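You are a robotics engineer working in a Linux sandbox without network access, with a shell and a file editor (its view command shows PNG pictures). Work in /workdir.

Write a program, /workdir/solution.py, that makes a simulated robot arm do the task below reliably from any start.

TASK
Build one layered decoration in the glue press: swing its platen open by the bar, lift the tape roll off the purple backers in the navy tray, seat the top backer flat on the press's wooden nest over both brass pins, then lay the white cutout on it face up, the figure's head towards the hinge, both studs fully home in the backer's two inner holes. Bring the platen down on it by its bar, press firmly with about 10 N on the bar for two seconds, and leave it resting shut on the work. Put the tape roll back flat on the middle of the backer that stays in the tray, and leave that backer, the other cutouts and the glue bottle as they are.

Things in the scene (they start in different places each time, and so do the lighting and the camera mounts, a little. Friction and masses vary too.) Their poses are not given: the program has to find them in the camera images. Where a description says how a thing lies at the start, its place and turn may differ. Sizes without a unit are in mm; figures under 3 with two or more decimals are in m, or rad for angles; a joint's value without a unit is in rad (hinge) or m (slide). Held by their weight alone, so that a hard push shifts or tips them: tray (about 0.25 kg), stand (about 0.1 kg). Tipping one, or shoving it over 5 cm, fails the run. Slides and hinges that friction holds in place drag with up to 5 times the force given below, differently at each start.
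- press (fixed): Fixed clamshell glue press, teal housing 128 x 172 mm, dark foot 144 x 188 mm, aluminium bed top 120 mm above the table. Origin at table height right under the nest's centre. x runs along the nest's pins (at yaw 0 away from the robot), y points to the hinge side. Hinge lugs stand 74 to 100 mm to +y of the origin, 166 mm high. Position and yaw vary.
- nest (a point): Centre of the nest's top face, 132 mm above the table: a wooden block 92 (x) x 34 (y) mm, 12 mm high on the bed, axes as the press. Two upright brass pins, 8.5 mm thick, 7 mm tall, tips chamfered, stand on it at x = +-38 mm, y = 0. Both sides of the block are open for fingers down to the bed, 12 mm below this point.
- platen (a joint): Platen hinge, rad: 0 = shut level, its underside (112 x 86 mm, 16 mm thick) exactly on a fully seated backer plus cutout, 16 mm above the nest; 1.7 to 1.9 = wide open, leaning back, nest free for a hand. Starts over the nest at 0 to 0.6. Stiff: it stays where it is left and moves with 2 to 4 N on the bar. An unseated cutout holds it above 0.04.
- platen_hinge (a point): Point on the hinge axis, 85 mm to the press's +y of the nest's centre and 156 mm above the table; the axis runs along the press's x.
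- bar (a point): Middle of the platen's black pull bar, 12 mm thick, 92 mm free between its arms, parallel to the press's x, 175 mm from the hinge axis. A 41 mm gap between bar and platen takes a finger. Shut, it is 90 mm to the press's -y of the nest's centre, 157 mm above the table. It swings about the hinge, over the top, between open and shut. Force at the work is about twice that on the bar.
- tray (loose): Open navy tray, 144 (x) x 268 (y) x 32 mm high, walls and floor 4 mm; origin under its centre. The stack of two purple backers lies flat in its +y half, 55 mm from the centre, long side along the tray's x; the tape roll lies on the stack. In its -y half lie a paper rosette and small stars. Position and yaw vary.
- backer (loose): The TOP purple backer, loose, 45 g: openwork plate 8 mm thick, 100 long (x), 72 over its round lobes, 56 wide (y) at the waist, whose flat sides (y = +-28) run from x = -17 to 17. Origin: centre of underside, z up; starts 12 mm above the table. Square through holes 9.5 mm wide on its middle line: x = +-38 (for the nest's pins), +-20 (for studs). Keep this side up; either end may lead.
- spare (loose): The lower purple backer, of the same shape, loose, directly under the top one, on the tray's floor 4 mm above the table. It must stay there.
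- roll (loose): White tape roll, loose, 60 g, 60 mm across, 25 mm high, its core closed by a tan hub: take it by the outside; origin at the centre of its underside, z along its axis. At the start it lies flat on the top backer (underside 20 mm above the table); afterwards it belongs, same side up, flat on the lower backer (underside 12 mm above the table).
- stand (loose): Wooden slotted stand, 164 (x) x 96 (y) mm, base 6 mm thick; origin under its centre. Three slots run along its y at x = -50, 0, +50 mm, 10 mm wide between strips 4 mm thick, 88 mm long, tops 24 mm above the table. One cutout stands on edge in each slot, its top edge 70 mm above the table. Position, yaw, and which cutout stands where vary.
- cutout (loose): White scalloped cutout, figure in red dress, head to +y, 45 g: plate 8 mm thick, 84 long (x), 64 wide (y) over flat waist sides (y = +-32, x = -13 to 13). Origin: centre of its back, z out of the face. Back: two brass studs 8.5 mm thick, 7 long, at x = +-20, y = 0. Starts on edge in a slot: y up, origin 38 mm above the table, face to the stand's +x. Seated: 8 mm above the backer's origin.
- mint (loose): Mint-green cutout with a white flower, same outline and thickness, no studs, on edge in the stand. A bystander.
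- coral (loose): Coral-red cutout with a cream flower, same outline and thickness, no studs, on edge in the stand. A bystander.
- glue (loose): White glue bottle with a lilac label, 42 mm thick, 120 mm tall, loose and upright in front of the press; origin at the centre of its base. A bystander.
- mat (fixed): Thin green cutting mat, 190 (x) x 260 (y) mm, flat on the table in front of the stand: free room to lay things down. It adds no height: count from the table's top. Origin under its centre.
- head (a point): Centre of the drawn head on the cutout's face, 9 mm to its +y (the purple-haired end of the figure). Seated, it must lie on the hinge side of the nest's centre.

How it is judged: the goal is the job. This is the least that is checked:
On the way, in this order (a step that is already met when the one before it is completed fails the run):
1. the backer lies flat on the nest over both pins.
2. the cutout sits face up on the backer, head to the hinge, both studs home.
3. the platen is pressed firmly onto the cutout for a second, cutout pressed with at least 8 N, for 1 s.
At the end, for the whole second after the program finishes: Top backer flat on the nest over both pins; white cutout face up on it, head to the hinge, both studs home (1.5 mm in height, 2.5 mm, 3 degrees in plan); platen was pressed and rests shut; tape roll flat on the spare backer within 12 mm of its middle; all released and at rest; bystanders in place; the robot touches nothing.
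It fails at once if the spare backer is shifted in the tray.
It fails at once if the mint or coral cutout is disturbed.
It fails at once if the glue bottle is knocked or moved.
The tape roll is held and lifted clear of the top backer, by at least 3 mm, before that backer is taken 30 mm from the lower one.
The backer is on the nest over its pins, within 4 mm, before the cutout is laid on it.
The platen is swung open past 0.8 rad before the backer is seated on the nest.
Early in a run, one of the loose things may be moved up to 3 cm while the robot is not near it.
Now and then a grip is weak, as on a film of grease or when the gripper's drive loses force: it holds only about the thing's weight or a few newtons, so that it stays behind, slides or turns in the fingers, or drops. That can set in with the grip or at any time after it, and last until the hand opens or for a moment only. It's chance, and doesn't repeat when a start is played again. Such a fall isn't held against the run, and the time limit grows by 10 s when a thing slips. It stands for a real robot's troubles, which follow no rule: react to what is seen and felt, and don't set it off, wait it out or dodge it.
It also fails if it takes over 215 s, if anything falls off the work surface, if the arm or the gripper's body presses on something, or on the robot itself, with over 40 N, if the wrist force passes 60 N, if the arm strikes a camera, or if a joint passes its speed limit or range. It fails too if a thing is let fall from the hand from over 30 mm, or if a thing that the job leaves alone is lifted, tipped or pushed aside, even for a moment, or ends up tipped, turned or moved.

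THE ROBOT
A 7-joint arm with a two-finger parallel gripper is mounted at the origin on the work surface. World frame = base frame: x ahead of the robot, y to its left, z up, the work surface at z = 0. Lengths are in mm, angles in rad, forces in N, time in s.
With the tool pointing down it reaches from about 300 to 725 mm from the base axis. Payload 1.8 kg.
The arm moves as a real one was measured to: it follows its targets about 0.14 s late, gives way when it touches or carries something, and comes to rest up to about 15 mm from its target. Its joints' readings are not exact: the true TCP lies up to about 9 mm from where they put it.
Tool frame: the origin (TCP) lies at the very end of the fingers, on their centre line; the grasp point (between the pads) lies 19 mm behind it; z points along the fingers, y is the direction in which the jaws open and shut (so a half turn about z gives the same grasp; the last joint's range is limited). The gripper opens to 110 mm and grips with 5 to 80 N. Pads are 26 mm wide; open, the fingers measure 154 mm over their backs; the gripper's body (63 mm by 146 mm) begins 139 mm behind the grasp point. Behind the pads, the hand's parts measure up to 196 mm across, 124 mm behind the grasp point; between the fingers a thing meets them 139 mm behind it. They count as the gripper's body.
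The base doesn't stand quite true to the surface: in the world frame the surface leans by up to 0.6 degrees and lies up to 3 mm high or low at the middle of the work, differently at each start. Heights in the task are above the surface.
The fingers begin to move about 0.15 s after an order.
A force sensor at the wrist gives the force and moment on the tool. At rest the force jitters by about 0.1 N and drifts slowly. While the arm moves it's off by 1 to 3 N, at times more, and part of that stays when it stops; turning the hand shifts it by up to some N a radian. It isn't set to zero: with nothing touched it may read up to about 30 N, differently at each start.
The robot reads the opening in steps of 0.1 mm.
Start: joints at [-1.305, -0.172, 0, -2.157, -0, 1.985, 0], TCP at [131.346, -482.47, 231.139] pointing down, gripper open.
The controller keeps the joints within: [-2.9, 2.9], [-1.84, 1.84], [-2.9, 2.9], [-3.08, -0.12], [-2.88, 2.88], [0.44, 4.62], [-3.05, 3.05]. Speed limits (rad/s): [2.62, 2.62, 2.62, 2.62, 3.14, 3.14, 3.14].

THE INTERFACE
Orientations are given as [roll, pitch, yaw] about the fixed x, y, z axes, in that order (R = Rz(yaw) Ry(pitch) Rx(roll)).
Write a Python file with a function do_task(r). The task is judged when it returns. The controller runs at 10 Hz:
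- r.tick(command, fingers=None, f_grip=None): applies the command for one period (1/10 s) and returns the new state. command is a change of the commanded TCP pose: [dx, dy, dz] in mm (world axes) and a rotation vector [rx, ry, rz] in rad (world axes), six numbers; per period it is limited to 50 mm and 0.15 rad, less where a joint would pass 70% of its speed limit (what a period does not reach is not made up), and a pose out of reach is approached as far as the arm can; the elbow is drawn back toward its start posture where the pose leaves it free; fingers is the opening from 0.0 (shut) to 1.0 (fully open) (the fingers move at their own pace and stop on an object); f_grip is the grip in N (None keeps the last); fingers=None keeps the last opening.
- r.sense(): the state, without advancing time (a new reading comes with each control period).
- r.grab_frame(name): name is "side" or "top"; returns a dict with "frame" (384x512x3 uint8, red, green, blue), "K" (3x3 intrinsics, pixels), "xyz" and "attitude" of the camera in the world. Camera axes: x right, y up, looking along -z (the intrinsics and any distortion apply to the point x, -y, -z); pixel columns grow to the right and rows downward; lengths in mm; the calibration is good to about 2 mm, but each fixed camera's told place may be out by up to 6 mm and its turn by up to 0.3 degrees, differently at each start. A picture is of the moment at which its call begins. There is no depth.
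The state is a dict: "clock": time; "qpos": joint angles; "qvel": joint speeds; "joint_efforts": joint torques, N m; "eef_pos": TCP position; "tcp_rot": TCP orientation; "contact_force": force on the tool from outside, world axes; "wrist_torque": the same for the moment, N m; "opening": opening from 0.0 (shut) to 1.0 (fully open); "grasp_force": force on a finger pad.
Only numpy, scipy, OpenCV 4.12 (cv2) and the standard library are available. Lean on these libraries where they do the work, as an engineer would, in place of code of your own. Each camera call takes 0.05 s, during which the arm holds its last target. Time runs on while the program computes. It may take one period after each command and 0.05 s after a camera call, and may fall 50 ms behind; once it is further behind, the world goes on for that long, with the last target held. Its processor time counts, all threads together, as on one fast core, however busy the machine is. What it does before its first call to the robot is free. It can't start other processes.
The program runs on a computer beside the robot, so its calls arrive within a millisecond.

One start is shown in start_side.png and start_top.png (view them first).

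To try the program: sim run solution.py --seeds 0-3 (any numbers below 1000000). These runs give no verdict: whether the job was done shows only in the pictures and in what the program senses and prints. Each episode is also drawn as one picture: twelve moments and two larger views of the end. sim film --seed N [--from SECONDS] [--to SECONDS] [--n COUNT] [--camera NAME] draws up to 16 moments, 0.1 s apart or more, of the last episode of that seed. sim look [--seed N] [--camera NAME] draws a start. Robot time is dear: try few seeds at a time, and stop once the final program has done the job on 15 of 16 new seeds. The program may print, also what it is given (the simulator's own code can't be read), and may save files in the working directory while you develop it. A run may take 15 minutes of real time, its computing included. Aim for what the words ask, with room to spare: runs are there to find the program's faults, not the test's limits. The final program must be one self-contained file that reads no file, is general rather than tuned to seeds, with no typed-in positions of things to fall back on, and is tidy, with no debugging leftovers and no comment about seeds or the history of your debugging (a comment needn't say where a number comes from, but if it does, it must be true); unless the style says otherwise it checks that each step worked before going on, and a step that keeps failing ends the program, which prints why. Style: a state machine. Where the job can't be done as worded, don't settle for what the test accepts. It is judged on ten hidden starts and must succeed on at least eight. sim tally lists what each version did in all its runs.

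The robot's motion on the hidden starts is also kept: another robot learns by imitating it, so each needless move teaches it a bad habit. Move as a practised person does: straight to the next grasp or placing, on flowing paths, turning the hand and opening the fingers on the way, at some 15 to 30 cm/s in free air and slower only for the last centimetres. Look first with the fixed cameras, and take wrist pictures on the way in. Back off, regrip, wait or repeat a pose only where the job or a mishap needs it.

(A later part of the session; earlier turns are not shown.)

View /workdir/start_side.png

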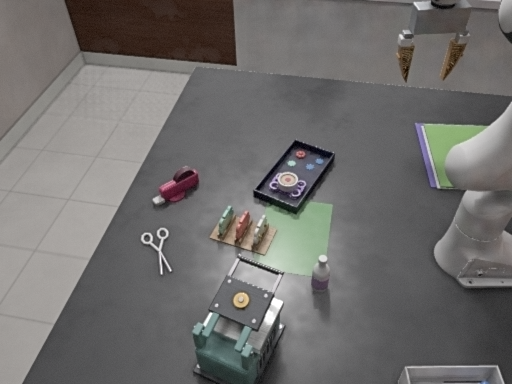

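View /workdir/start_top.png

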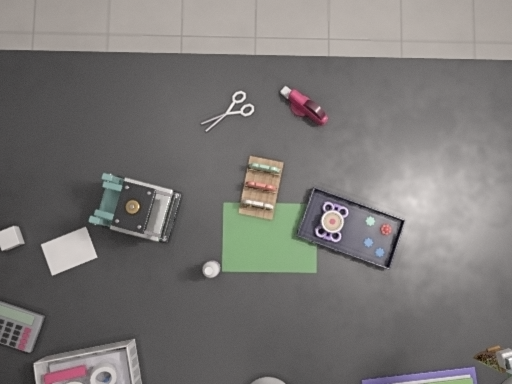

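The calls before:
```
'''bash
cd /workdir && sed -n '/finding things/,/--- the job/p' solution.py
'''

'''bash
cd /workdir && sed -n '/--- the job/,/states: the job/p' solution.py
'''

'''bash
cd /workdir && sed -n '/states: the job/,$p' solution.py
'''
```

```text
# ---------------------------------------------------------------- finding things

PLANAR, GOOD_MATCH = (1, 1, 0.02), 0.62
HALF_TURN = np.arange(-np.pi / 2, np.pi / 2, 0.15)
BACKER_PATCH = [(rectangle(-50, 50, -34, 34), 1)]
THICKNESS = {"roll": 25, "backer": PLATE, "cutout": PLATE}


def blobs(binary, least, most=np.inf):
    """Pixel lists of the connected regions, largest first."""
    _, labels, stats, _ = cv2.connectedComponentsWithStats(binary)
    return [np.argwhere(labels[y:y + height, x:x + width] == i)[:, ::-1] + (x, y)
            for i in 1 + np.argsort(-stats[1:, 4]) for x, y, width, height, area in [stats[i]] if least <= area <= most]


def footprint(view, pixels, z):
    """Pose (x along the longer side) and size of the least rectangle around pixels that lie at height z."""
    hull = cv2.convexHull(pixels.astype(np.int32))[:, 0]
    centre, size, angle = cv2.minAreaRect(np.float32([view.camera.on_plane(pixel, z)[:2] for pixel in hull]))
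    return flat(*centre, 0, wrap(np.radians(angle) + np.pi / 2 * (size[0] < size[1]), np.pi)), sorted(size)[::-1]


def find_board(top, binary, size, z, name):
    """Pose of the region whose footprint is nearest to a size."""
    boards = [(np.abs(np.subtract(found, size)).sum(), pose)
              for pose, found in (footprint(top, blob, z) for blob in blobs(binary, 800))]
    misfit, pose = min(boards, key=lambda board: board[0], default=(np.inf, None))
    if misfit > 0.25 * sum(size):
        raise Mishap(f"the {name} is not in sight", "survey")
    return pose


def sample(image, pixels):
    pixels = np.clip(np.round(pixels).astype(int), 0, (511, 383))
    return image[pixels[..., 1], pixels[..., 0]]


def paint_over(image, camera, points, value=1):
    cv2.fillConvexPoly(image, cv2.convexHull(np.round(camera.project(points)).astype(np.int32)), value)


def corners(*ranges):
    return np.array(np.meshgrid(*ranges)).reshape(len(ranges), -1).T


def purple(view, against_backdrop=False):
    """0 to 1; a green backdrop bleeds into thin things, which `against_backdrop` makes up for."""
    r, g, b = cv2.split(smooth(view.rgb, 0.8).astype(np.float32))
    excess = np.minimum(r, 3 * b - 2 * r) - g
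    if against_backdrop:
        excess += 0.5 * cv2.medianBlur(np.clip(g - r, 0, 255).astype(np.uint8), 51)
    return np.clip((excess - 4) / (0.06 * b + 3), 0, 1) * view.in_reach


def wooden(view):
    """Mask of what is warm in colour, with narrow gaps closed."""
    brightness, redness, blueness = cv2.split(view.ycc - np.float32([0, 256, 256]))
    warm = view.in_reach * ((redness - blueness > 0.17 * brightness + 3) & (blueness < -8) & (redness > 2))
    return cv2.morphologyEx(warm, cv2.MORPH_CLOSE, np.ones((9, 9)))


def best_match(view, feature, patches, z, near=None):
    """Slides and turns (outline, value) patches over a feature map; returns their best pose and score (1 is perfect)."""
    camera = view.camera
    home = camera.on_plane((256, 192), z) if near is None else np.array([*near[:2], z])
    anchor = camera.project(home)
    low, high = ((0, 0), (512, 384)) if near is None else (anchor - 20, anchor + 20)
    (x0, y0), (x1, y1) = np.clip([low, high], 0, (512, 384)).astype(int)
    window = np.pad(feature, 32)[y0:y1 + 64, x0:x1 + 64]
    best = (-np.inf, None)
    for yaw in HALF_TURN:
        template = np.zeros((65, 65), np.float32)
        for outline, value in patches:
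            pixels = camera.project(apply(flat(*home, yaw), np.c_[outline, np.zeros(len(outline))])) - anchor + 32
            cv2.fillPoly(template, [np.round(pixels * 16).astype(np.int32)], value, shift=4)
        scores = cv2.matchTemplate(window, 2 * template - cv2.dilate(template, np.ones((7, 7))), cv2.TM_CCORR)
        _, score, _, (u, v) = cv2.minMaxLoc(scores / template.sum())
        if score > best[0]:
            best = score, flat(*camera.on_plane((x0 + u, y0 + v), z), yaw)
    return best[1], best[0]


def nudged(pose, x):
    """The pose shifted by x[0], x[1] and turned about the vertical by x[2]."""
    return moved(pose, np.array([x[0], x[1], 0, 0, 0, x[2]]))


def resemblance(thing, overlay):
    """How well an overlay explains its view, or 0 if the colours found are not the thing's."""
    if overlay.visible < 0.25:
        return 0.0
    if thing == "roll":
        right = overlay.tint("dot")[1] > overlay.tint("roll")[1] + 25 and overlay.tint("roll")[0] > 130
    elif thing == "backer":
        right = overlay.tint("plate")[2] > 14 and overlay.tint("plate")[1] > 4
    else:
        plate = overlay.tint("plate")
        right = (plate[0] > 110 and abs(plate[1]) < 20
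                 and (not overlay.shows("dress") or overlay.tint("dress")[1] > plate[1] + 25)
                 and (not overlay.shows("hair") or overlay.tint("hair")[0] < plate[0] - 15))
    return max(overlay.match, 0.0) * right


class Scene:
    """What the cameras show."""

    def __init__(self, robot, calibration, arm):
        self.robot, self.known, self.arm = robot, calibration, arm
        self.platen = self.slot = self.mat = self.glue = None

    def look(self, *names):
        views = []
        for name in names or ("side", "top"):
            shot = self.robot.grab_frame(name)
            self.arm.time += PERIOD / 2
            attitude = Rotation.from_euler("xyz", shot["attitude"]).as_matrix()
            self.known.told[name] = np.array(shot["K"]), frame(shot["xyz"], attitude)
            views.append(View(name, np.ascontiguousarray(shot["frame"]), self.known.camera(name)))
            self.screen(views[-1])
        return views

    def screen(self, view):
        """Marks what the arm, the open platen and the glue bottle hide."""
        camera, links, tcp = view.camera, joint_frames(self.arm.q), self.known.tcp(self.arm.q)
        arm = view.screens["arm"] = np.zeros((384, 512), np.uint8)
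        shoulder, elbow, wrist, knuckle = links[[0, 3, 4, 6], :3, 3]
        aside, tool = wrist + 85 * links[4, :3, 1], tcp[:3, 2]
        for a, b, radius in ((shoulder, elbow, 80), (elbow, wrist, 62), ((elbow + wrist) / 2, aside, 48),
                             (aside, knuckle, 55), (knuckle - 45 * tool, knuckle + 70 * tool, 52)):
            ball = np.c_[circle(0, 0, radius, 10), np.zeros(10)] @ camera.pose[:3, :3].T
            paint_over(arm, camera, np.vstack([a + ball, b + ball]))
        paint_over(arm, camera, apply(tcp, corners((-27, 27), (-76, 76), (-235, -155))))
        paint_over(arm, camera, apply(tcp @ flat(0, 0, 0, np.pi / 4), corners((0, 105), (-38, 38), (-290, -240))))
        outline = np.array([(x, y, z) for x in (-15, 15) for y, z in [*FINGER, (43, -120), (43, -150)]])
        for finger in hand_poses(tcp, self.arm.opening, camera)[:2]:
            paint_over(arm, camera, apply(finger, outline))
        view.screens["arm"] = cv2.dilate(arm, np.ones((3, 3)))
        if self.platen is not None and self.platen > 1.2:
            platen = view.screens["platen"] = np.zeros_like(arm)
            pose = platen_pose(self.known.pose("press"), self.platen)
            paint_over(platen, camera, apply(pose, corners((-58, 58), (-185, 0), (-11, 11))))
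        if self.glue is not None:
            glue = view.screens["glue"] = np.zeros_like(arm)
            rings = [np.c_[circle(*self.glue, radius), np.full(14, z)] for radius, z in ((25, 0), (25, 85), (14, 122))]
            paint_over(glue, camera, np.vstack(rings))

    def fit_level(self, view, shape, guess, below=()):
        """Slides and turns a shape, with copies of it at the heights `below`, onto one view."""
        def place(x, _):
            return [raised(nudged(guess, x), height) for height in (0, *below)]

        for _ in range(4):
            x, (overlay,) = fit([view], shape, place, (0, 0, 0), PLANAR, self.arm.pulse)
            guess = nudged(guess, x)
            if abs(x[:2]).max() < 3.5 and (abs(x[2]) < 0.07 or shape is SHAPES["roll"]):
                break
        return guess, overlay

    def record(self, thing, sightings, height, fresh=True):
        """Files a thing's (view, pose) sightings; `height` is where on the thing the fits are centred."""
        first = sightings[0][1]
        turns = [wrap(yaw_of(pose) - yaw_of(first)) for _, pose in sightings]
        weights = [3 if view.name == "top" else 1 for view, _ in sightings]
        turn = np.average(turns, weights=weights)
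        if fresh:
            self.known.put(thing, nudged(first, (0, 0, turn)))
        else:
            old, share = self.known.poses[thing], sum(weights) / (sum(weights) + 4)
            self.known.poses[thing] = nudged(old, (0, 0, share * wrap(yaw_of(first) + turn - yaw_of(old))))
        for view, pose in sightings:
            self.known.saw_thing(thing, view, pose, height)

    def find_press(self, views):
        """Starts from the brass boss, with the turn and platen angle that best explain the screws and lugs."""
        screws = corners((-42, 42), (-114, -56), (10,))
        clues = []
        for view in views:
            teal = mask(view, "teal")
            discs = [blob for blob in blobs(mask(view, "brass"), 30) if np.ptp(blob, axis=0).max() < 24]
            if not discs:
                raise Mishap("the press is not in sight", "survey")
            dots = cv2.morphologyEx(view.ycc[..., 0], cv2.MORPH_TOPHAT, np.ones((7, 7)))
            clues.append(([(disc.min(0) + disc.max(0)) / 2 for disc in discs], smooth(dots, 1.2), teal * 30.0))
        guesses = []
        for yaw, angle in corners(np.arange(-0.8, 0.8, 0.06), np.arange(0, 0.65, 0.1)):
            press = flat(0, 0, 0, yaw)
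            platen = platen_pose(press, angle)
            centre = apply(platen, (0, -85, 13))
            points = np.vstack([apply(platen, screws), apply(press, [(54, 87, 166), (-54, 87, 166)])])
            options = []
            for view, (discs, dots, teal) in zip(views, clues):
                places = np.array([view.camera.on_plane(disc, centre[2]) - centre for disc in discs])
                pixels = view.camera.project(points + places[:, None])
                options.append(zip(sample(dots, pixels[:, :4]).sum(1) + sample(teal, pixels[:, 4:]).sum(1), places))
            guesses += [(a_score + b_score - 5 * max(np.linalg.norm(a - b) - 25, 0), *a[:2], *b[:2], yaw, angle)
                        for (a_score, a), (b_score, b) in product(*options)]
        self.record("press", self.fit_press(views, max(guesses)[1:]), 150)

    def fit_press(self, views, start):
        """Fits the press's place in each view, its turn and the platen's angle."""
        def place(x, view):
            press = flat(*(x[:2] if view.name == "side" else x[2:4]), 0, x[4])
            return [press, platen_pose(press, x[5])]

        x, overlays = fit(views, PRESS, place, start, (1, 1, 1, 1, 0.015, 0.015), self.arm.pulse)
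        self.platen = x[5]
        return [(view, place(x, view)[0]) for view in views]

    def find_platen(self, views, angles):
        """Measures the platen's angle, starting from the likeliest of `angles`; returns the press's sightings."""
        press = self.known.pose("press")

        def match(angle):
            poses = [press, platen_pose(press, angle)]
            return sum(Overlay(view, PRESS, poses).draw(poses, 1.2).match for view in views)

        start = max(angles, key=match) if len(angles) > 1 else angles[0]
        return self.fit_press(views, (*press[:2, 3], *press[:2, 3], yaw_of(press), start))

    def find_stack(self, views, again=False):
        """The two backers in the tray with the roll on them; `again` keeps the search near their last place."""
        top = views[-1]
        near = self.known.pose("backer")[:3, 3] if again else None
        guess, score = best_match(top, purple(top), BACKER_PATCH + [(circle(0, 0, 34), 0)], 20, near)
        if score < 0.12:
            raise Mishap("the backers are not in sight", "look_again" if again else "survey")

        def place(x, _):
            backer = raised(nudged(guess, x), -PLATE)
            return [nudged(guess, (*x[3:], 0)), backer, raised(backer, -PLATE)]

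        rolls, backers, x = [], [], np.zeros(5)
        for view in views[::-1]:
            dots = [(view.camera.on_plane(blob.mean(0), 45) - guess[:3, 3])[:2] for blob in blobs(mask(view, "red"), 3)]
            dot = min([dot for dot in dots if np.linalg.norm(dot) < 45], key=np.linalg.norm, default=x[3:])
            x = np.r_[x[:2] + (dot - x[3:]) * (view is not top), x[2], dot]
            for _ in range(1 + (view is top)):
                x, overlays = fit([view], ROLL_ON_STACK, place, x, (*PLANAR, 1, 1), self.arm.pulse)
            rolls.append((view, place(x, view)[0]))
            backers.append((view, place(x, view)[1]))
        self.record("roll", rolls, 20)
        self.record("backer", backers, PLATE)
        self.known.put("spare", raised(self.known.pose("backer"), -PLATE))

    def follow_spare(self, top):
        """Finds the bare lower backer again, should the tray have been shifted."""
        spare = self.known.pose("spare")
        guess, _ = best_match(top, purple(top), BACKER_PATCH, spare[2, 3] + PLATE, spare[:3, 3])
        if np.linalg.norm(between(spare, guess)[:2]) > 6:
            sightings = self.follow("backer", [top], raised(guess, -PLATE))
            if sightings:
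                self.record("spare", sightings, PLATE)

    def find_stand(self, top):
        """The stand, and the slot of the white cutout, which is less red than coral and more so than mint."""
        stand, _ = self.fit_level(top, STAND, find_board(top, wooden(top), (164, 96), 6, "stand"))
        edge = corners((-2, 0, 2), range(-30, 31, 5), (60,))
        redness = [sample(top.ycc[..., 1], top.camera.project(apply(stand, edge + (x, 0, 0)))).mean() for x in SLOTS]
        self.slot = SLOTS[np.argsort(redness)[1]]
        self.record("stand", [(top, stand)], 35)

    def follow_stand(self, view, reach=0):
        """Finds the stand again in one view, up to `reach` mm from where it was."""
        stand = self.known.pose("stand")
        if reach:
            feature = wooden(view) & (1 - view.screens["arm"])
            board = apply(stand, corners(range(-80, 81, 8), range(-46, 47, 7), (6,)))
            shifts = corners(range(-reach, reach + 1, 3), range(-reach, reach + 1, 3), (0,))
            scores = sample(feature, view.camera.project(board + shifts[:, None])).mean(1)
            stand = nudged(stand, shifts[np.argmax(scores - 1e-3 * np.linalg.norm(shifts, axis=1))])
        stand, overlay = self.fit_level(view, STAND, stand)
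        if overlay.visible > 0.5:
            self.record("stand", [(view, stand)], 35, np.linalg.norm(between(self.known.pose("stand"), stand)[:2]) > 6)

    def slot_is_filled(self):
        """Whether the side view shows the white cutout's top rim in its slot, rather than the wood behind it."""
        view, = self.look("side")
        rim = view.camera.project(apply(self.known.pose("stand"), corners((self.slot,), range(-12, 13, 4), (70,))))
        colours = sample(view.ycc, rim)[sample(view.screens["arm"], rim) == 0]
        return len(colours) > 1 and np.median((colours[:, 1] - colours[:, 2]) / colours[:, 0]) < 0.15

    def find_mat(self, top):
        self.mat = find_board(top, mask(top, "green"), (260, 190), 0, "mat")

    def find_glue(self, views):
        """Looks for a round white thing with a white cap and a lilac label: near its last place, or around the mat."""
        side, top = views
        centre, reach = (self.mat[:2, 3], 260) if self.glue is None else (self.glue, 40)
        grid = centre + corners(range(-reach, reach + 1, 4), range(-reach, reach + 1, 4))
        grid = grid[np.linalg.norm(grid - self.known.pose("spare")[:2, 3], axis=1) > 120]

        def at(view, image, z):
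            return np.maximum(sample(image, view.camera.project(np.c_[grid, np.full(len(grid), z)])), 0)

        white = top.ycc[..., 0] - np.abs(top.ycc[..., 1:] - 256).sum(-1)
        score = (at(top, cv2.blur(white, (11, 11)) - cv2.blur(white, (27, 27)), 85)
                 * at(side, cv2.blur(side.ycc[..., 0], (5, 5)) - cv2.blur(side.ycc[..., 0], (21, 21)), 115)
                 * (0.05 + at(side, cv2.blur(purple(side), (9, 7)), 20)))
        self.glue = grid[np.argmax(score)]

    def sight_hand(self):
        """Finds the fingers in the side view and corrects the calibration by them; returns the view."""
        q, opening = self.arm.q, self.arm.opening
        view, = self.look("side")
        tcp = self.known.tcp(q)

        def place(x, _):
            return hand_poses(frame(tcp[:3, 3] + view.camera.pose[:3, :2] @ x, tcp[:3, :3]), opening, view.camera)

        x, (overlay,) = fit([view], HAND, place, (0, 0), (1, 1), self.arm.pulse)
        if overlay.match > 0.5:
            self.known.saw_hand(q, view, place(x, view)[-1])
        return view

    def sight_held(self, thing, in_hand):
        """Finds the held part in the side view and corrects the calibration's height by it.

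        Returns how far the part lies along the pads from where it was thought to.
        """
        q = self.arm.q
        view, = self.look("side")
        tcp = self.known.tcp(q)

        def hand(x):
            return frame(tcp[:3, 3] + view.camera.pose[:3, 1] * x[1], tcp[:3, :3])

        def place(x, _):
            return [hand(x) @ frame((x[0], 0, 0)) @ in_hand]

        x, (overlay,) = fit([view], SHAPES[thing], place, (0, 0), (1, 1), self.arm.pulse)
        if resemblance(thing, overlay) < GOOD_MATCH:
            return 0.0
        self.known.saw_hand(q, view, hand(x))
        return x[0]

    def follow(self, thing, views, guess, spread=(0,)):
        """Sightings of a thing that should lie level near `guess`, in those views that show it well."""
        shape, below = (STACK, (-PLATE,)) if thing == "backer" and self.on_spare(guess) else (SHAPES[thing], ())
        sightings = []
        for view in views:
            start = guess
            if len(spread) > 1:
                overlay = Overlay(view, shape, [guess], margin=7 + max(spread) // 2)
                start = max((nudged(guess, shift) for shift in corners(spread, spread, (0,))),
                            key=lambda pose: overlay.draw([pose], 1.7).match)
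            pose, overlay = self.fit_level(view, shape, start, below)
            if resemblance(thing, overlay) > GOOD_MATCH:
                sightings.append((view, pose))
                guess, spread = pose, (0,)
        return sightings

    def on_spare(self, pose):
        offset = between(self.known.pose("spare"), pose)
        return np.linalg.norm(offset[:2]) < 8 and offset[2] > PLATE / 2 and abs(wrap(offset[5], np.pi)) < 0.12

    def candidates(self, thing, top):
        """Groups of level poses at which the top view hints at a thing, one group for each place."""
        if thing != "backer":
            marks = [top.camera.on_plane(blob.mean(0), 12 + THICKNESS[thing]) for blob in blobs(mask(top, "red"), 3, 110)]
            turns, offset = ([0], 0) if thing == "roll" else (np.arange(0, 2 * np.pi, 0.3), 10)
            return [[flat(*mark[:2], 12, turn) @ frame((0, offset, 0)) for turn in turns]
                    for mark in marks]
        feature, groups = purple(top, against_backdrop=True), []
        for _ in range(3):
            guess, score = best_match(top, feature, BACKER_PATCH, 20)
            paint_over(feature, top.camera, apply(guess, corners((-50, 50), (-34, 34), (0,))), 0)
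            if score > 0.15:
                groups.append([raised(guess, -PLATE) @ flat(0, 0, 0, turn) for turn in HALF_TURN])
        return groups

    def search(self, thing, views):
        """The full pose of a thing that may lie anywhere with its face up, or None."""
        top, shape, spare, thickness = views[-1], SHAPES[thing], self.known.pose("spare"), THICKNESS[thing]

        def score(pose, among):
            return sum(resemblance(thing, Overlay(view, shape, [pose]).draw([pose], 1.3)) for view in among)

        def along_ray(pose, z):
            face = top.camera.on_plane(top.camera.project(pose[:3, 3] + (0, 0, thickness)), z + thickness)
            return frame(face - (0, 0, thickness), pose[:3, :3])

        def best(poses, among):
            return max(poses, key=lambda pose: score(pose, among))

        starts = []
        for group in self.candidates(thing, top):
            start = best(group, [top])
            if score(start, [top]) > 0.15:
                start = best([start @ flat(*shift, 0, 0) for shift in corners((-6, 0, 6), (-6, 0, 6))], [top])
                starts.append(self.fit_level(top, shape, start)[0])
        results = []
        for start in sorted(starts, key=lambda pose: -score(pose, [top]))[:3]:
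            start = best([along_ray(start, z) for z in range(0, 165, 6)], views)
            beneath = [spare] if thing == "backer" and np.linalg.norm(between(spare, start)[:3]) < 110 else []

            def place(x, _):
                return [moved(start, x), *beneath]

            x, overlays = fit(views, STACK if beneath else shape, place, np.zeros(6), (1, 1, 1, 0.03, 0.03, 0.02),
                              self.arm.pulse, blurs=(1.7,) * 5 + (1.2,) * 3 + (0.7,) * 3)
            scores = [resemblance(thing, overlay) for overlay in overlays]
            gap = np.linalg.norm(between(spare, moved(start, x))[:3])
            if min(scores) > 0.4 and (thing != "backer" or gap > PLATE - 3):
                results.append((sum(scores) + (thing == "backer" and gap > 20), moved(start, x)))
        return max(results, key=lambda result: result[0])[1] if results else None


# ---------------------------------------------------------------- the job
```

```text
# ---------------------------------------------------------------- the job

LIFTING = 180
BAR_TILT, WIDE_OPEN = 0.35, 1.86
SWING_LEAD = 1.8  # how far to the press's +y of the bar's own arc the hand runs while opening, as measured
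BAR_FORCE, WORK_FORCE = 10.0, 6.0  # on the bar: in all, and at least so much beyond the hinge's drag
LAY_TILT, LAY_OPENING, PINCH_DEPTH = 0.45, 94, 22
FOOT_SLIP = 10  # about how far the cutout's lower edge slides on the mat as it is let down
# For each part: its width in the jaws, the opening on the way in, the fingertips' height over its underside, the grip.
GRIPS = {"roll": (60, 80, 4, 25), "backer": (56, 72, 1.8, 35), "cutout": (64, 84, -3, 35)}
STUDS = {"roll": 0, "backer": 0, "cutout": PIN}
MOST_MISHAPS, TIME_LIMIT = 4, 205

# Points on the open hand, its pose while it lets the cutout down, and the room that this and the regrip take up.
OPEN_HAND = np.vstack([corners((-15, 15), (-y, y), (z,)) for y, z in ((49, 0), (67, -35), (82, -70), (90, -130))]
                      + [corners((-32, 32), (-74, 74), (-158,)), corners((-80, 80), (-60, 60), (-250,))])
LEANING = upright((0, -8, 35), 0, -LAY_TILT)
LAYING_ROOM = np.vstack([apply(LEANING, OPEN_HAND), OPEN_HAND @ DOWN, corners((-46, -15, 15, 46), (-48, -8, 32), (0,))])


def box_distance(points, pose, half):
    """Plan distance to a rectangle, negative inside it."""
    beyond = abs((points[..., :2] - pose[:2, 3]) @ pose[:2, :2]) - half
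    return np.linalg.norm(np.maximum(beyond, 0), axis=-1) + np.minimum(beyond.max(-1), 0)


def tilt_of(pose):
    return np.arccos(min(abs(pose[2, 2]), 1.0))


def wrist_turn(pose):
    """Roughly the last joint's angle for a hand pose."""
    return wrap(np.arctan2(pose[1, 3], pose[0, 3]) - yaw_of(pose))


class Job:
    """Each state is a method that does one step and returns the next state's name, or raises a Mishap."""

    def __init__(self, robot):
        self.known = Calibration()
        self.arm = Arm(robot, self.known)
        self.scene = Scene(robot, self.known, self.arm)
        self.in_hand = None  # the held part's pose in the tool's frame
        self.seated = {}  # for each seated part, the joints and its pose in the hand when it went home
        self.finds = Counter()  # how often each part has been looked for
        self.chores = []  # picture work that is left to be done during the next move
        self.drag, self.bar_rest = 3.0, None  # the hinge's drag at the bar, and the force read with nothing touched
        self.arc = []  # the joints along the last swing of the bar
        self.pressed, self.felt_gap = False, 0.0

    def run(self):
        state, mishaps = "survey", Counter()
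        while state != "done":
            if self.arm.state["clock"] > TIME_LIMIT:
                print(f"Stopped before {state}: out of time.")
                return
            print(f"{self.arm.state['clock']:5.1f} s  {state}")
            try:
                state = getattr(self, state)()
            except Mishap as mishap:
                mishaps[state] += 1
                self.arm.brake()
                self.chores.clear()
                if mishap.resume is None or mishaps[state] >= MOST_MISHAPS:
                    self.arm.held = None
                    self.arm.run()
                    print(f"Stopped in {state}: {mishap}.")
                    return
                print(f"         {mishap}")
                state = mishap.resume
        print("The decoration is pressed and the roll is back.")

    # ------------------------------------------------------------ room to move

    def tray(self):
        return self.known.pose("spare") @ frame((0, -55, 0))

    def obstacles(self, points, skip=None):
        """(plan distance from the points, height) of each thing on the table."""
        known, plan = self.known, points[..., :2]
        found = [(box_distance(points, self.tray(), (78, 138)), 32),
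                 (box_distance(points, known.pose("stand"), (82, 48)), 24),
                 (box_distance(points, known.pose("stand"), (56, 44)), 70),
                 (box_distance(points, known.pose("press") @ frame((0, 10, 0)), (72, 106)), 150),
                 (np.linalg.norm(plan - self.scene.glue, axis=-1) - 28, 120)]
        if skip != "roll":
            roll = known.pose("roll")
            found.append((np.linalg.norm(plan - roll[:2, 3], axis=-1) - 30, roll[2, 3] + 25))
        return found

    def clearance(self, points, skip=None):
        """Least distance from each row of points to the things on the table."""
        return np.min([np.maximum(distance, points[..., 2] - top) for distance, top in self.obstacles(points, skip)],
                      axis=(0, -1))

    def mat_spots(self, margin):
        """A grid of spots up to `margin` from the mat's edges, none too near the robot."""
        spots = apply(self.scene.mat, corners(np.arange(margin - 130, 131 - margin, 12),
                                              np.arange(margin - 95, 96 - margin, 12), (0,)))
        return spots[np.linalg.norm(spots, axis=1) > 345]

    def travel(self, goal, hang=0.0, leave=25.0, height=0.0):
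        """Goes to the goal in one rounded path: up by `leave` at least, over what is in the way, and down.

        `hang` is how far the load reaches below the fingertips.
        """
        arm = self.arm
        start, length = arm.goal, np.linalg.norm(between(arm.goal, goal)[:2])
        _, progress = timetable(start, goal)
        line = start[:3, 3] + progress[:, None] * between(start, goal)[:3]
        floor = (length > 40) * np.max([np.where(distance < 68 + top / 6, top + hang + 6, 0)
                                        for distance, top in self.obstacles(line, arm.held and arm.held[0])], axis=0)
        height = max(height, floor.max() + 12, goal[2, 3])
        climb = np.maximum((floor - start[2, 3]) * (progress * length > 12), leave * (progress * length > 2))
        rise = max(height - start[2, 3], leave) * (max(climb.max(), leave) > 0)
        top, over = raised(start, rise), raised(goal, height - goal[2, 3])
        times, progress_across = timetable(top, over)
        times, across = np.interp(progress, progress_across, times), times[-1]
        overlap = 0.25
        if rise:
            arm.stroke(top, overlap, LIFTING)
            moments, risen = timetable(start, top, LIFTING)
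            overlap = moments[-1] - max(np.max(np.interp(climb, rise * risen, moments) - times), 0.1)
        if abs(wrist_turn(over) - wrist_turn(start)) > 2.6:
            arm.stroke(nudged(top, (0, 0, (wrist_turn(start) - wrist_turn(over)) / 2)), overlap)
        arm.stroke(over, overlap)
        if height > goal[2, 3] + 0.5:
            moments, sunk = timetable(over, goal, LIFTING)
            above = (floor - goal[2, 3]) * ((1 - progress) * length > 12)
            after = max(np.max(np.interp(above, (height - goal[2, 3]) * sunk, moments) + times - across), 0.2)
            arm.stroke(goal, min(moments[-1] - after, max(across - overlap, 0.3)), LIFTING)

    def do_chores(self):
        while self.chores:
            self.chores.pop(0)()

    def head_for(self, aim, **options):
        """Sets out for aim(), does the chores on the way, and bends the path if they have changed the aim."""
        arm = self.arm
        self.travel(aim(), **options)
        self.do_chores()
        if np.linalg.norm(between(arm.goal, aim())[:3]) > 3:
            arm.stroke(aim(), overlap=arm.remaining, speed=60)

    def step_aside(self):
        """Lifts the hand and draws it back towards the robot, so that both cameras see all the work."""
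        x, y, _ = self.arm.goal[:3, 3]
        bearing = np.clip(np.arctan2(y, x), -0.6, -0.15)
        if np.hypot(x, y) > 315 or self.arm.goal[2, 3] < 205:
            self.travel(upright(rot(z=bearing) @ (310, 0, 210), bearing), leave=40, height=210)
        self.arm.run()

    # ------------------------------------------------------------ touch and grip

    def feel_down(self, depth, speed=20, threshold=2.5):
        """Creeps on down from the current goal; tells whether something was touched."""
        arm = self.arm
        duration = depth / speed
        arm.add(lambda share: np.array([0, 0, -depth * share, 0, 0, 0]), duration, overlap=0.2)
        history = []
        while arm.remaining > 0.03:
            arm.tick()
            history.append((arm.force[2], arm.integral))
            if len(history) < 3:
                continue
            rise = arm.force[2] - np.median([force for force, _ in history[-8:-2]])
            lag = arm.pose[2, 3] - arm.reference(arm.time)[2, 3]
            creeping = arm.remaining < duration - 0.15
            if rise > 7 or creeping and (rise > 2 * threshold or rise > threshold and lag > 0.3 or lag > 5):
                arm.integral = history[-3][1]
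                arm.halt(arm.reference(arm.time)[:3, 3] + (0, 0, lag))
                return True
        return False

    def descend(self, goal, tolerance, width):
        """The last stretch to a grip, narrowing the jaws at its end; stops short if a finger lands on something."""
        arm = self.arm
        arm.stroke(goal, overlap=0.4, speed=100)
        rest = arm.force[2]
        self.do_chores()
        while arm.remaining > 0.03:
            integral = arm.integral
            if arm.remaining < 0.25:
                arm.jaws = width + 10
            arm.tick()
            if arm.force[2] - rest > 7:
                arm.integral = integral
                arm.halt(arm.pose[:3, 3] + (0, 0, 1))
        arm.settle(tolerance)

    def clench(self, name, width, squeeze):
        """Closes the jaws on a thing, once more if the grip feels weak."""
        arm = self.arm
        arm.squeeze = squeeze
        for _ in range(2):
            for arm.jaws in (width + 3, width - 3):
                arm.tick()
            arm.jaws = 0
            for _ in range(8):
                before = arm.opening
                arm.tick()
                if abs(arm.opening - before) < 0.15 and arm.opening < width + 6:
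                    break
            if not max(width - 11, 2) < arm.opening < width + 3:
                raise Mishap(f"the jaws did not close on the {name}", f"find_{name}")
            if arm.state["grasp_force"] > squeeze / 2:
                break
            arm.jaws = width + 14
            arm.wait(0.4)
        arm.held = name, arm.opening

    def release(self, opening):
        arm = self.arm
        arm.held = None
        if arm.push.any():
            arm.halt()
            arm.push = arm.push * 0.4
            arm.tick()
            arm.push = np.zeros(3)
        arm.jaws = opening
        arm.wait(0.3)
        arm.yielding = RIGID
        arm.halt()

    def grip_pose(self, thing, turn):
        return self.known.pose(thing) @ flat(0, 0, GRIPS[thing][2], turn) @ frame(rotation=DOWN)

    def grasp(self, thing, turn):
        """Closes on a part that lies between the fingers and notes how it sits in them."""
        width, _, _, squeeze = GRIPS[thing]
        self.clench(thing, width, squeeze)
        pose = np.linalg.inv(self.known.tcp(self.arm.q)) @ self.known.pose(thing)
        self.in_hand = frame((pose[0, 3], 0, pose[2, 3]),
                             rot(y=np.arctan2(-pose[0, 2], -pose[2, 2])) @ DOWN @ rot(z=-turn))

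    def pick(self, thing, turn):
        """Takes a part from above, the jaws turned by `turn` from across its waist."""
        arm = self.arm
        self.head_for(lambda: self.grip_pose(thing, turn) @ frame((0, 0, -THICKNESS[thing] - 26)),
                      leave=max(30.0 - arm.goal[2, 3], 0.0))
        arm.run(1.0)
        arm.jaws = GRIPS[thing][1]
        arm.run(0.5)
        self.scene.sight_hand()
        self.descend(self.grip_pose(thing, turn), 2.0 if thing == "roll" else 0.8, GRIPS[thing][0])
        self.grasp(thing, turn)

    def roll_turn(self, yaw):
        """The turn that takes the roll with the hand near `yaw`: where the fingers have room, or by its level diameter."""
        roll = self.known.pose("roll")
        fingers = np.vstack([corners((-13, 13), (-y, y), (z,)) for y, z in ((42, 4), (58, 34), (74, 74))])
        yaw += max(np.arange(-1.5, 1.6, 0.3), key=lambda change: min(
            self.clearance(apply(flat(*roll[:3, 3], yaw + change), fingers), skip="roll"), 15) - 3 * abs(change))
        if tilt_of(roll) > 0.1:
            yaw += wrap(np.arctan2(roll[1, 2], roll[0, 2]) - yaw, np.pi)
        local = roll[:3, :3].T @ (np.cos(yaw), np.sin(yaw), 0)
        return np.arctan2(local[1], local[0])

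    def set_down(self, thing, position, yaw):
        """Puts the held part's origin down at a position, with the hand at `yaw`."""
        arm, known = self.arm, self.known
        hand = upright(position, yaw) @ frame(-self.in_hand[:3, 3])
        self.head_for(lambda: raised(hand, 13), hang=self.in_hand[2, 3] + STUDS[thing], leave=12)
        arm.run(0.4)
        if not self.feel_down(22):
            raise Mishap(f"there is nothing under the {thing}", None)
        pose = known.tcp(arm.q) @ self.in_hand
        known.put(thing, flat(*pose[:2, 3], position[2], yaw_of(pose)))
        self.release(GRIPS[thing][1])

    # ------------------------------------------------------------ seating a part

    def home(self, thing):
        return raised(self.known.pose("press"), NEST_TOP + PLATE * (thing == "cutout"))

    def seat_pose(self, thing):
        """Where to aim the part; across the nest and in height, where the hand felt the backer go home."""
        if "backer" not in self.seated:
            return self.home(thing)
        q, in_hand = self.seated["backer"]
        _, y, z = (np.linalg.inv(self.home("backer")) @ self.known.tcp(q) @ in_hand)[:3, 3]
        return self.home(thing) @ frame((0, y, np.clip(z, -5, 5)))

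    def seating_hand(self, thing):
        return self.seat_pose(thing) @ np.linalg.inv(self.in_hand)

    def bear_down(self):
        """Pushes the part down, letting the chamfers steer it, until it sinks no more."""
        arm = self.arm
        arm.yielding, arm.push = SOFT, np.array([0, 0, -7.0])
        heights = []
        while len(heights) < 15 and (len(heights) < 4 or heights[-3] - heights[-1] > 0.15):
            arm.halt()
            arm.tick()
            heights.append(arm.pose[2, 3])

    def feel_around(self):
        """Slides and twists the part in a widening spiral; tells whether it dropped in or is held from all sides."""
        arm = self.arm
        arm.yielding, arm.push = SOFT_IN_HEIGHT, np.array([0, 0, -4.0])
        integral, track = arm.integral, [arm.pose[:3, 3]]

        def spiral(share):
            radius, angle = 6.5 * np.sqrt(share), 22 * np.sqrt(share)
            return np.array([radius * np.cos(angle), radius * np.sin(angle), 0, 0, 0, 0.1 * share ** 0.7 * np.sin(40 * share)])

        arm.add(spiral, 9.0)
        found = False
        while arm.remaining > 0.03 and not found:
            arm.tick()
            track.append(arm.pose[:3, 3])
            elapsed, play = len(track) * PERIOD, np.ptp(track, axis=0)[:2].max()
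            found = track[-1][2] < track[0][2] - 2.5 or (elapsed > 2.5 and play < min(0.7 * elapsed, 3.5))
        arm.integral = integral
        arm.halt()
        return found

    def seat(self, thing):
        """Carries the part to the nest and lowers it home."""
        arm, scene = self.arm, self.scene
        self.travel(raised(self.seating_hand(thing), PIN + 20), self.in_hand[2, 3] + STUDS[thing], leave=8)
        arm.run(0.25)
        slid = scene.sight_held(thing, self.in_hand)
        self.in_hand[0, 3] += slid * (0.4 if thing == "backer" and abs(slid) < 4 else 0.85)
        target = self.seating_hand(thing)
        arm.stroke(raised(target, PIN + 4), overlap=0.3, speed=60)
        if not self.feel_down(PIN + 14, speed=15):
            raise Mishap(f"there is nothing under the {thing}", None)
        first = arm.pose[2, 3]
        self.bear_down()
        if arm.pose[2, 3] > max(target[2, 3] + 4.2, first - 4):
            if arm.pose[2, 3] > target[2, 3] + PIN + 6 or not self.feel_around():
                raise Mishap(f"the {thing} does not go home", "regrip")
            self.bear_down()
        self.seated[thing] = arm.q, self.in_hand
        self.release(GRIPS[thing][0] + 11)

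    def is_seated(self, thing, pose):
        """Judges a seen pose against the seen press."""
        home = self.home(thing)
        offset, turn = between(home, pose)[:3], wrap(yaw_of(pose) - yaw_of(home), np.pi * (1 + (thing == "cutout")))
        return np.linalg.norm(offset[:2]) < 4 and abs(offset[2]) < 3.5 and tilt_of(pose) < 0.08 and abs(turn) < 0.09

    def check_seated(self, thing, views):
        sightings = self.scene.follow(thing, views, self.home(thing))
        if not sightings or not all(self.is_seated(thing, pose) for _, pose in sightings):
            raise Mishap(f"the {thing} does not look seated", f"find_{thing}")

    # ------------------------------------------------------------ working the platen

    def reach_for_bar(self, depth):
        """Brings the open fingers to just above the bar; returns what gives the grip's pose."""
        def grip():
            press = self.known.pose("press")
            return upright(bar_point(press, self.scene.platen), yaw_of(press), BAR_TILT) @ frame((0, 0, depth))

        arm = self.arm
        hover = grip() @ frame((0, 0, -depth - 28))
        self.travel(hover, leave=max(hover[2, 3] - arm.goal[2, 3] - 70, 0))
        arm.run(1.2)
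        arm.jaws = 38
        arm.run(0.5)
        return grip

    def take_bar(self, grip):
        arm = self.arm
        self.descend(grip, 3.0, 12)
        self.bar_rest = arm.force
        arm.yielding = SOFT
        self.clench("bar", 12, 45)
        arm.halt()

    def bar_angle(self, depth):
        """The platen's angle if the bar lies `depth` behind the fingertips."""
        local = apply(np.linalg.inv(self.known.pose("press")) @ self.arm.pose, (0, 0, -depth)) - HINGE
        return np.arctan2(local[2], -local[1])

    def swing(self, end, depth):
        """Swings the gripped bar about the hinge and notes the hinge's drag as felt at the bar.

        The effort along the arc grows until the hand keeps up; across the arc the path gives way.
        """
        arm, press, start = self.arm, self.known.pose("press"), self.scene.platen
        sense, origin = np.sign(end - start), bar_point(press, start)
        duration, ramp = timing(abs(end - start) * BAR_RADIUS / 160)
        duration, ramp = duration + 0.4, min(ramp * 1.3, 0.5)
        arm.add(lambda share: np.r_[bar_point(press, start + (end - start) * ease(share, ramp)) - origin, 0, 0, 0], duration)
        effort, drags, given, self.arc = self.drag, [], np.zeros(6), []
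        while arm.remaining > 0.03:
            angle = self.scene.platen = self.bar_angle(depth)
            platen = platen_pose(press, angle)
            radial, tangent, felt = -platen[:3, 1], sense * platen[:3, 2], arm.force - self.bar_rest
            effort = np.clip(effort + 0.14 * between(arm.pose, arm.reference(arm.time))[:3] @ tangent, -3, 32)
            arm.push = effort * tangent
            give = np.r_[np.clip(0.3 * felt @ radial, -2, 2) * radial, 0, 0, 0]
            arm.base, arm.goal, given = moved(arm.base, give), moved(arm.goal, give), given + give
            if abs(angle - end) > 0.1:
                drags.append(-felt @ tangent)
            if np.linalg.norm(given) > 28 or np.linalg.norm(felt) > 40 or arm.opening > 20:
                raise Mishap("the bar does not follow the hand", "find_bar")
            arm.tick()
            self.arc.append(arm.q)
        if len(drags) > 5:
            self.drag = float(np.median(drags[-9:]))

    def learn_hinge(self, depth):
        """Corrects the calibration by the centre of the arc along which the bar has led the hand."""
        to_press = np.linalg.inv(self.known.pose("press"))
        arc = np.array([apply(to_press @ self.known.tcp(q), (0, 0, -depth)) - HINGE for q in self.arc])[:, 1:]
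        centre = least_squares(lambda centre: np.linalg.norm(arc - centre, axis=1) - BAR_RADIUS, (0, 0))
        if np.linalg.norm(arc[-1] - arc[0]) > BAR_RADIUS and centre.fun.std() < 1.0 and -2 < centre.x[1] < 9:
            self.known.felt_press(self.arc[len(arc) // 2], centre.x[0] - SWING_LEAD)

    def leave_bar(self):
        self.release(38)
        self.arm.stroke(self.arm.goal @ frame((0, 0, -48)))

    # ------------------------------------------------------------ states: the job
```

```text
    # ------------------------------------------------------------ states: the job

    def survey(self):
        scene = self.scene
        views = scene.look()
        scene.find_press(views)
        for view in views:
            view.camera = self.known.camera(view.name)
        scene.find_stack(views)
        scene.find_stand(views[1])
        scene.find_mat(views[1])
        scene.find_glue(views)
        return "open_platen"

    def open_platen(self):
        grip = self.reach_for_bar(25)
        self.scene.sight_hand()
        self.take_bar(grip())
        self.swing(WIDE_OPEN, 25)
        self.leave_bar()
        if self.scene.platen < 1.7:
            raise Mishap("the platen did not swing wide open", "find_bar")
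        if "cutout" in self.seated:
            return "find_cutout"
        if not self.roll_is_on_stack():
            return "pick_backer"
        self.chores.append(lambda: self.scene.find_stack(self.scene.look("top"), again=True))
        return "lift_roll"

    def roll_is_on_stack(self):
        return np.linalg.norm(between(self.known.pose("backer"), self.known.pose("roll"))[:2]) < 45

    def lift_roll(self):
        """Takes the roll, first touching the backer beside it to learn the height of the stack."""
        arm, scene, known = self.arm, self.scene, self.known

        def turn():
            return yaw_of(known.pose("backer")) - 1.15 - yaw_of(known.pose("roll"))

        self.head_for(lambda: raised(self.grip_pose("roll", turn()), 50), leave=0, height=arm.goal[2, 3] * 0.45)
        arm.run(1.2)
        arm.jaws = GRIPS["roll"][1]
        arm.run(0.6)
        view = scene.sight_hand()
        before = known.pose("roll")
        sightings = scene.follow("roll", [view], before)
        if not sightings or np.linalg.norm(between(before, sightings[0][1])[:2]) > 7:
            raise Mishap("the roll is not where it was", "look_again")
        scene.record("roll", sightings, 20, fresh=False)
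        arm.stroke(raised(self.grip_pose("roll", turn()), 9), overlap=0.4, speed=100)
        if not self.feel_down(24, threshold=3.5) or not known.touched(arm.q, TRAY_FLOOR + 2 * PLATE):
            raise Mishap("the backer under the roll is not at its height", "look_again")
        arm.stroke(self.grip_pose("roll", turn()))
        arm.run(0.2)
        self.grasp("roll", turn())
        self.chores.append(partial(self.take_stock, scene.look()))
        return "park_roll"

    def take_stock(self, views):
        """Measures the open press, and finds what may have been moved since the survey."""
        scene = self.scene
        scene.record("press", scene.find_platen(views, [scene.platen]), NEST_TOP, fresh=False)
        self.learn_hinge(25)
        scene.find_glue(views)
        scene.follow_stand(views[0], reach=36)

    def sight_stack(self, views):
        sightings = self.scene.follow("backer", views, self.known.pose("backer"))
        if not sightings:
            raise Mishap("the backer is not where it was", "find_backer")
        self.scene.record("backer", sightings, PLATE)
        if self.scene.on_spare(self.known.pose("backer")):
            self.known.put("spare", raised(self.known.pose("backer"), -PLATE))

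    def parking_spot(self, yaw):
        """A spot near the tray, on the mat or just beside it, that leaves room for laying the cutout."""
        spots, needed = self.mat_spots(-50), apply(self.laying_place(skip="roll"), LAYING_ROOM[LAYING_ROOM[:, 2] < 45])
        points = np.vstack([np.c_[circle(0, 0, 36), np.zeros(14)], apply(upright((0, 0, 4), yaw), OPEN_HAND)])
        room = self.clearance(spots[:, None] + points, skip="roll")
        spared = np.linalg.norm(spots[:, None, :2] - needed[:, :2], axis=-1).min(1) - 30
        overhang = np.maximum(box_distance(spots, self.scene.mat, (100, 65)), 0)
        cost = (np.linalg.norm(spots - self.known.pose("spare")[:3, 3], axis=1) + 2 * overhang
                + 30 * np.maximum(22 - room, 0) + 15 * np.maximum(25 - spared, 0))
        return spots[np.argmin(cost)]

    def park_roll(self):
        yaw = yaw_of(self.known.pose("spare")) - 0.5
        self.set_down("roll", self.parking_spot(yaw), yaw)
        if self.scene.platen < 1.7:
            raise Mishap("the platen is not wide open", "open_platen")
        self.chores.append(partial(self.sight_stack, self.scene.look()))
        return "pick_backer"

    def pick_backer(self):
        backer = self.known.pose("backer")
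        if abs(wrap(yaw_of(backer) - yaw_of(self.known.pose("press")))) > np.pi / 2:
            self.known.poses["backer"] = backer @ flat(0, 0, 0, np.pi)
        self.seated.pop("backer", None)
        self.pick("backer", 0)
        return "seat_backer"

    def seat_backer(self):
        self.seat("backer")
        return "draw_cutout"

    def draw_cutout(self):
        """Pinches the white cutout by its top edge and draws it out of its slot."""
        arm, scene = self.arm, self.scene

        def grip():
            stand = self.known.pose("stand")
            return upright(apply(stand, (scene.slot, 0, 70 - PINCH_DEPTH)), yaw_of(stand) + np.pi / 2)

        self.chores.append(partial(scene.follow_stand, *scene.look("top"), reach=36))
        self.head_for(lambda: raised(grip(), PINCH_DEPTH + 24), leave=14)
        arm.run(1.2)
        arm.jaws = 28
        arm.run(0.6)
        view = scene.sight_hand()
        scene.follow_stand(view)
        self.chores.append(lambda: self.check_seated("backer", [view, *scene.look("top")]))
        self.descend(grip(), 0.8, PLATE)
        self.clench("cutout", PLATE, 25)
        return "lay_cutout"

    def laying_place(self, skip=None):
        """A place on the mat for a part: with room for the hand and the folded arm, and in the side camera's view."""
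        spots, options, side = self.mat_spots(45), [], self.known.camera("side")
        press = self.known.pose("press")
        skyline = [(*self.scene.glue, 115), *apply(press, corners((-55, 0, 55), (-64,), (BED_TOP,))),
                   *apply(platen_pose(press, WIDE_OPEN), corners((-50, 0, 50), (-BAR_RADIUS,), (0,)))]
        shadows = np.array([side.on_plane(pixel, 15) for pixel in side.project(skyline)])
        hidden = np.maximum(50 - np.linalg.norm(spots[:, None] - shadows, axis=-1).min(1), 0)
        detour = sum(np.linalg.norm(spots - self.known.pose(thing)[:3, 3], axis=1) for thing in ("stand", "press")) / 2
        to_camera = np.arctan2(spots[:, 0] - side.centre[0], side.centre[1] - spots[:, 1])
        for turn in np.arange(-0.05, 1.1, 0.15):
            room = self.clearance(spots[:, None] + LAYING_ROOM @ rot(z=turn).T, skip)
            wrist = np.linalg.norm((spots + rot(z=turn) @ apply(LEANING, (0, 0, -TOOL)))[:, :2], axis=1)
            screened = np.maximum(0.45 - abs(turn - to_camera), 0)
            cost = (detour + 100 * abs(turn - 0.7) + 500 * screened + 3 * hidden
                    + 20 * np.maximum(25 - room, 0) + 20 * np.maximum(340 - wrist, 0))
            best = np.argmin(cost)
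            options.append((cost[best], room[best], turn, *spots[best]))
        _, room, turn, *spot = min(options)
        if room < 2:
            raise Mishap("there is no room on the mat", None)
        return flat(*spot, turn)

    def lay_cutout(self):
        """Leans the cutout's lower edge on the mat and lets it down on its back along the opening finger."""
        arm, place = self.arm, self.laying_place()
        yaw, reach = yaw_of(place), 64 - PINCH_DEPTH
        leaning = upright(apply(place, (0, -32, 0)), yaw, -LAY_TILT) @ frame((0, PLATE / 2, -reach))
        self.travel(raised(leaning, 13), hang=reach, leave=50)
        arm.run(0.4)
        if not self.feel_down(24, threshold=2.0):
            raise Mishap("there is nothing under the cutout", None)
        place = place @ frame((0, (leaning[2, 3] - arm.pose[2, 3]) * np.tan(LAY_TILT) - FOOT_SLIP, PIN))
        self.known.put("cutout", place)
        arm.held = None
        arm.stroke(arm.goal @ frame((0, -11, 0)), speed=20)
        for arm.jaws in np.linspace(16, LAY_OPENING, 8):
            arm.tick()
        arm.stroke(upright(apply(place, (0, 4, PLATE + 12)), yaw), overlap=0.2)
        arm.run(0.3)
        sightings = self.scene.follow("cutout", [self.scene.sight_hand()], place, spread=(-8, 0, 8))
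        if not sightings:
            self.finds["cutout"] += 1
            raise Mishap("the cutout does not lie where it was laid", "find_cutout")
        self.scene.record("cutout", sightings, PLATE)
        self.descend(self.grip_pose("cutout", 0), 0.8, GRIPS["cutout"][0])
        self.grasp("cutout", 0)
        return "seat_cutout"

    def pick_cutout(self):
        def strain(turn):
            seating = self.seat_pose("cutout") @ flat(0, 0, 0, turn)
            return max(abs(wrist_turn(self.grip_pose("cutout", turn))), abs(wrist_turn(seating)))

        self.seated.pop("cutout", None)
        self.pick("cutout", min((0, np.pi), key=strain))
        return "seat_cutout"

    def seat_cutout(self):
        self.seat("cutout")
        return "shut_platen"

    def shut_platen(self):
        grip = self.reach_for_bar(19)
        view = self.scene.sight_hand()
        if self.scene.platen > 1.6:
            self.chores.append(lambda: self.check_seated("cutout", [view, *self.scene.look("top")]))
        self.take_bar(grip())
        self.swing(0.0, 19)
        return "press"

    def press(self):
        """Bears on the bar until it has stood still under the full force for two seconds."""
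        arm = self.arm
        wanted, firm = max(BAR_FORCE, self.drag + WORK_FORCE), 0
        arm.yielding = LIMP
        for _ in range(60):
            height, felt = arm.pose[2, 3], (arm.force - self.bar_rest)[2]
            arm.halt()
            arm.push = np.array([0, 0, np.clip(arm.push[2] - np.clip((0.12 if firm else 0.35) * (wanted - felt), -2, 2), -36, 0)])
            arm.tick()
            firm = firm + 1 if felt > wanted - (1.8 if firm else 0.8) and abs(arm.pose[2, 3] - height) < 0.3 else 0
            if self.bar_angle(19) < -0.12:
                raise Mishap("the fingers slide down the bar", "find_bar")
            if firm >= 2 / PERIOD:
                print(f"         pressed with {felt:.1f} N, the hinge's drag being {self.drag:.1f} N")
                self.pressed, self.felt_gap, self.scene.platen = True, max(self.bar_angle(19), 0), 0.0
                self.leave_bar()
                self.chores.append(partial(self.scene.follow_spare, *self.scene.look("top")))
                return "fetch_roll"
        raise Mishap("the bar does not take the force", "find_bar")

    def fetch_roll(self):
        scene, known = self.scene, self.known
        self.pick("roll", self.roll_turn(yaw_of(known.pose("spare")) - 0.5))
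        self.chores.append(partial(scene.find_platen, scene.look(), [0.0]))
        return "return_roll"

    def return_roll(self):
        arm, scene = self.arm, self.scene
        home = raised(self.known.pose("spare"), PLATE)
        self.set_down("roll", home[:3, 3], yaw_of(home) - 0.5)
        arm.stroke(raised(arm.goal, 70))
        arm.run()
        sightings = scene.follow("roll", scene.look("side"), home)
        if not sightings or np.linalg.norm(between(home, sightings[0][1])[:2]) > 8:
            raise Mishap("the roll does not lie on the middle of the spare", "find_roll")
        if (scene.platen + self.felt_gap) / 2 > 0.035:
            self.pressed = False
            raise Mishap("the platen does not rest shut", "open_platen")
        return "done"

    # ------------------------------------------------------------ states: after a mishap

    def look_again(self):
        self.step_aside()
        self.scene.find_stack(self.scene.look(), again=True)
        return "lift_roll"

    def find_bar(self):
        arm, scene = self.arm, self.scene
        self.leave_bar()
        arm.stroke(moved(arm.goal, np.array([0, -150, 30, 0, 0, 0])), overlap=0.3)
        arm.run()
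        scene.find_platen(scene.look(), np.arange(0, 1.95, 0.1))
        return "shut_platen" if "cutout" in self.seated else "open_platen"

    def regrip(self):
        """Lays a part that will not go home on the mat, to take it afresh."""
        thing, place = self.arm.held[0], self.laying_place()
        self.set_down(thing, apply(place, (0, 0, STUDS[thing])), yaw_of(place) + np.pi * round((yaw_of(self.arm.goal) - yaw_of(place)) / np.pi))
        self.finds[thing] = 0
        return f"find_{thing}"

    def look_below(self, thing):
        """Tells whether a part has stayed under the hand; only one such look is trusted before a full search."""
        arm, known = self.arm, self.known
        self.finds[thing] += 1
        if self.finds[thing] > 1 or thing not in known.poses:
            return False
        offset = between(known.pose(thing), arm.pose)
        if np.linalg.norm(offset[:2]) > 45 or offset[2] > 90:
            return False
        sightings = self.scene.follow(thing, self.scene.look("side"), known.pose(thing))
        if sightings:
            self.scene.record(thing, sightings, PLATE)
        return bool(sightings)

    def locate(self, thing):
        """Opens the hand and looks for a part, from out of the way if need be; files and returns its pose."""
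        arm, known = self.arm, self.known
        arm.run()
        if arm.jaws == 0 and arm.opening > 3:
            self.release(arm.opening + 12)
        if self.look_below(thing):
            return known.pose(thing)
        self.step_aside()
        views = self.scene.look()
        pose = self.scene.search(thing, views)
        if pose is None:
            return None
        if tilt_of(pose) > 0.8 or not 300 < np.linalg.norm(pose[:2, 3]) < 725:
            raise Mishap(f"the {thing} lies where the hand cannot take it", None)
        known.put(thing, self.bedded(thing, pose))
        sightings = self.scene.follow(thing, views, known.pose(thing)) if tilt_of(known.pose(thing)) < 0.01 else []
        if len(sightings) == 2:
            self.scene.record(thing, sightings, THICKNESS[thing])
        return known.pose(thing)

    def bedded(self, thing, pose):
        """The seen pose, levelled on to the surface under it if it is nearly so."""
        if box_distance(pose[:3, 3], self.tray(), (72, 134)) < 0:
            levels = TRAY_FLOOR + PLATE * np.arange(3)
        elif box_distance(pose[:3, 3], self.known.pose("press"), (67, 64)) < 0:
            levels = np.array([BED_TOP, NEST_TOP, NEST_TOP + PLATE])
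        else:
            levels = np.zeros(1)
        levels = np.r_[levels + STUDS[thing], levels[2:]]
        level = levels[np.argmin(abs(levels - pose[2, 3]))]
        return flat(*pose[:2, 3], level, yaw_of(pose)) if tilt_of(pose) < 0.16 and abs(level - pose[2, 3]) < 5 else pose

    def find_roll(self):
        pose = self.locate("roll")
        if pose is None:
            raise Mishap("the roll is nowhere to be seen right side up", "find_roll")
        if self.pressed:
            return "fetch_roll"
        if pose[2, 3] == 0:
            self.chores.append(partial(self.sight_stack, self.scene.look()))
            return "pick_backer"
        self.pick("roll", self.roll_turn(yaw_of(self.arm.goal)))
        return "park_roll"

    def find_backer(self):
        pose = self.locate("backer")
        if pose is None:
            raise Mishap("the top backer is nowhere to be seen", "find_backer")
        return "draw_cutout" if "backer" in self.seated and self.is_seated("backer", pose) else "pick_backer"

    def find_cutout(self):
        self.arm.run()
        if "cutout" not in self.known.poses and self.scene.slot_is_filled():
            self.release(28)
            return "draw_cutout"
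        pose = self.locate("cutout")
        if pose is None:
            raise Mishap("the cutout is nowhere to be seen face up", "find_cutout")
        return "shut_platen" if "cutout" in self.seated and self.is_seated("cutout", pose) else "pick_cutout"


def do_task(r):
    Job(r).run()
```

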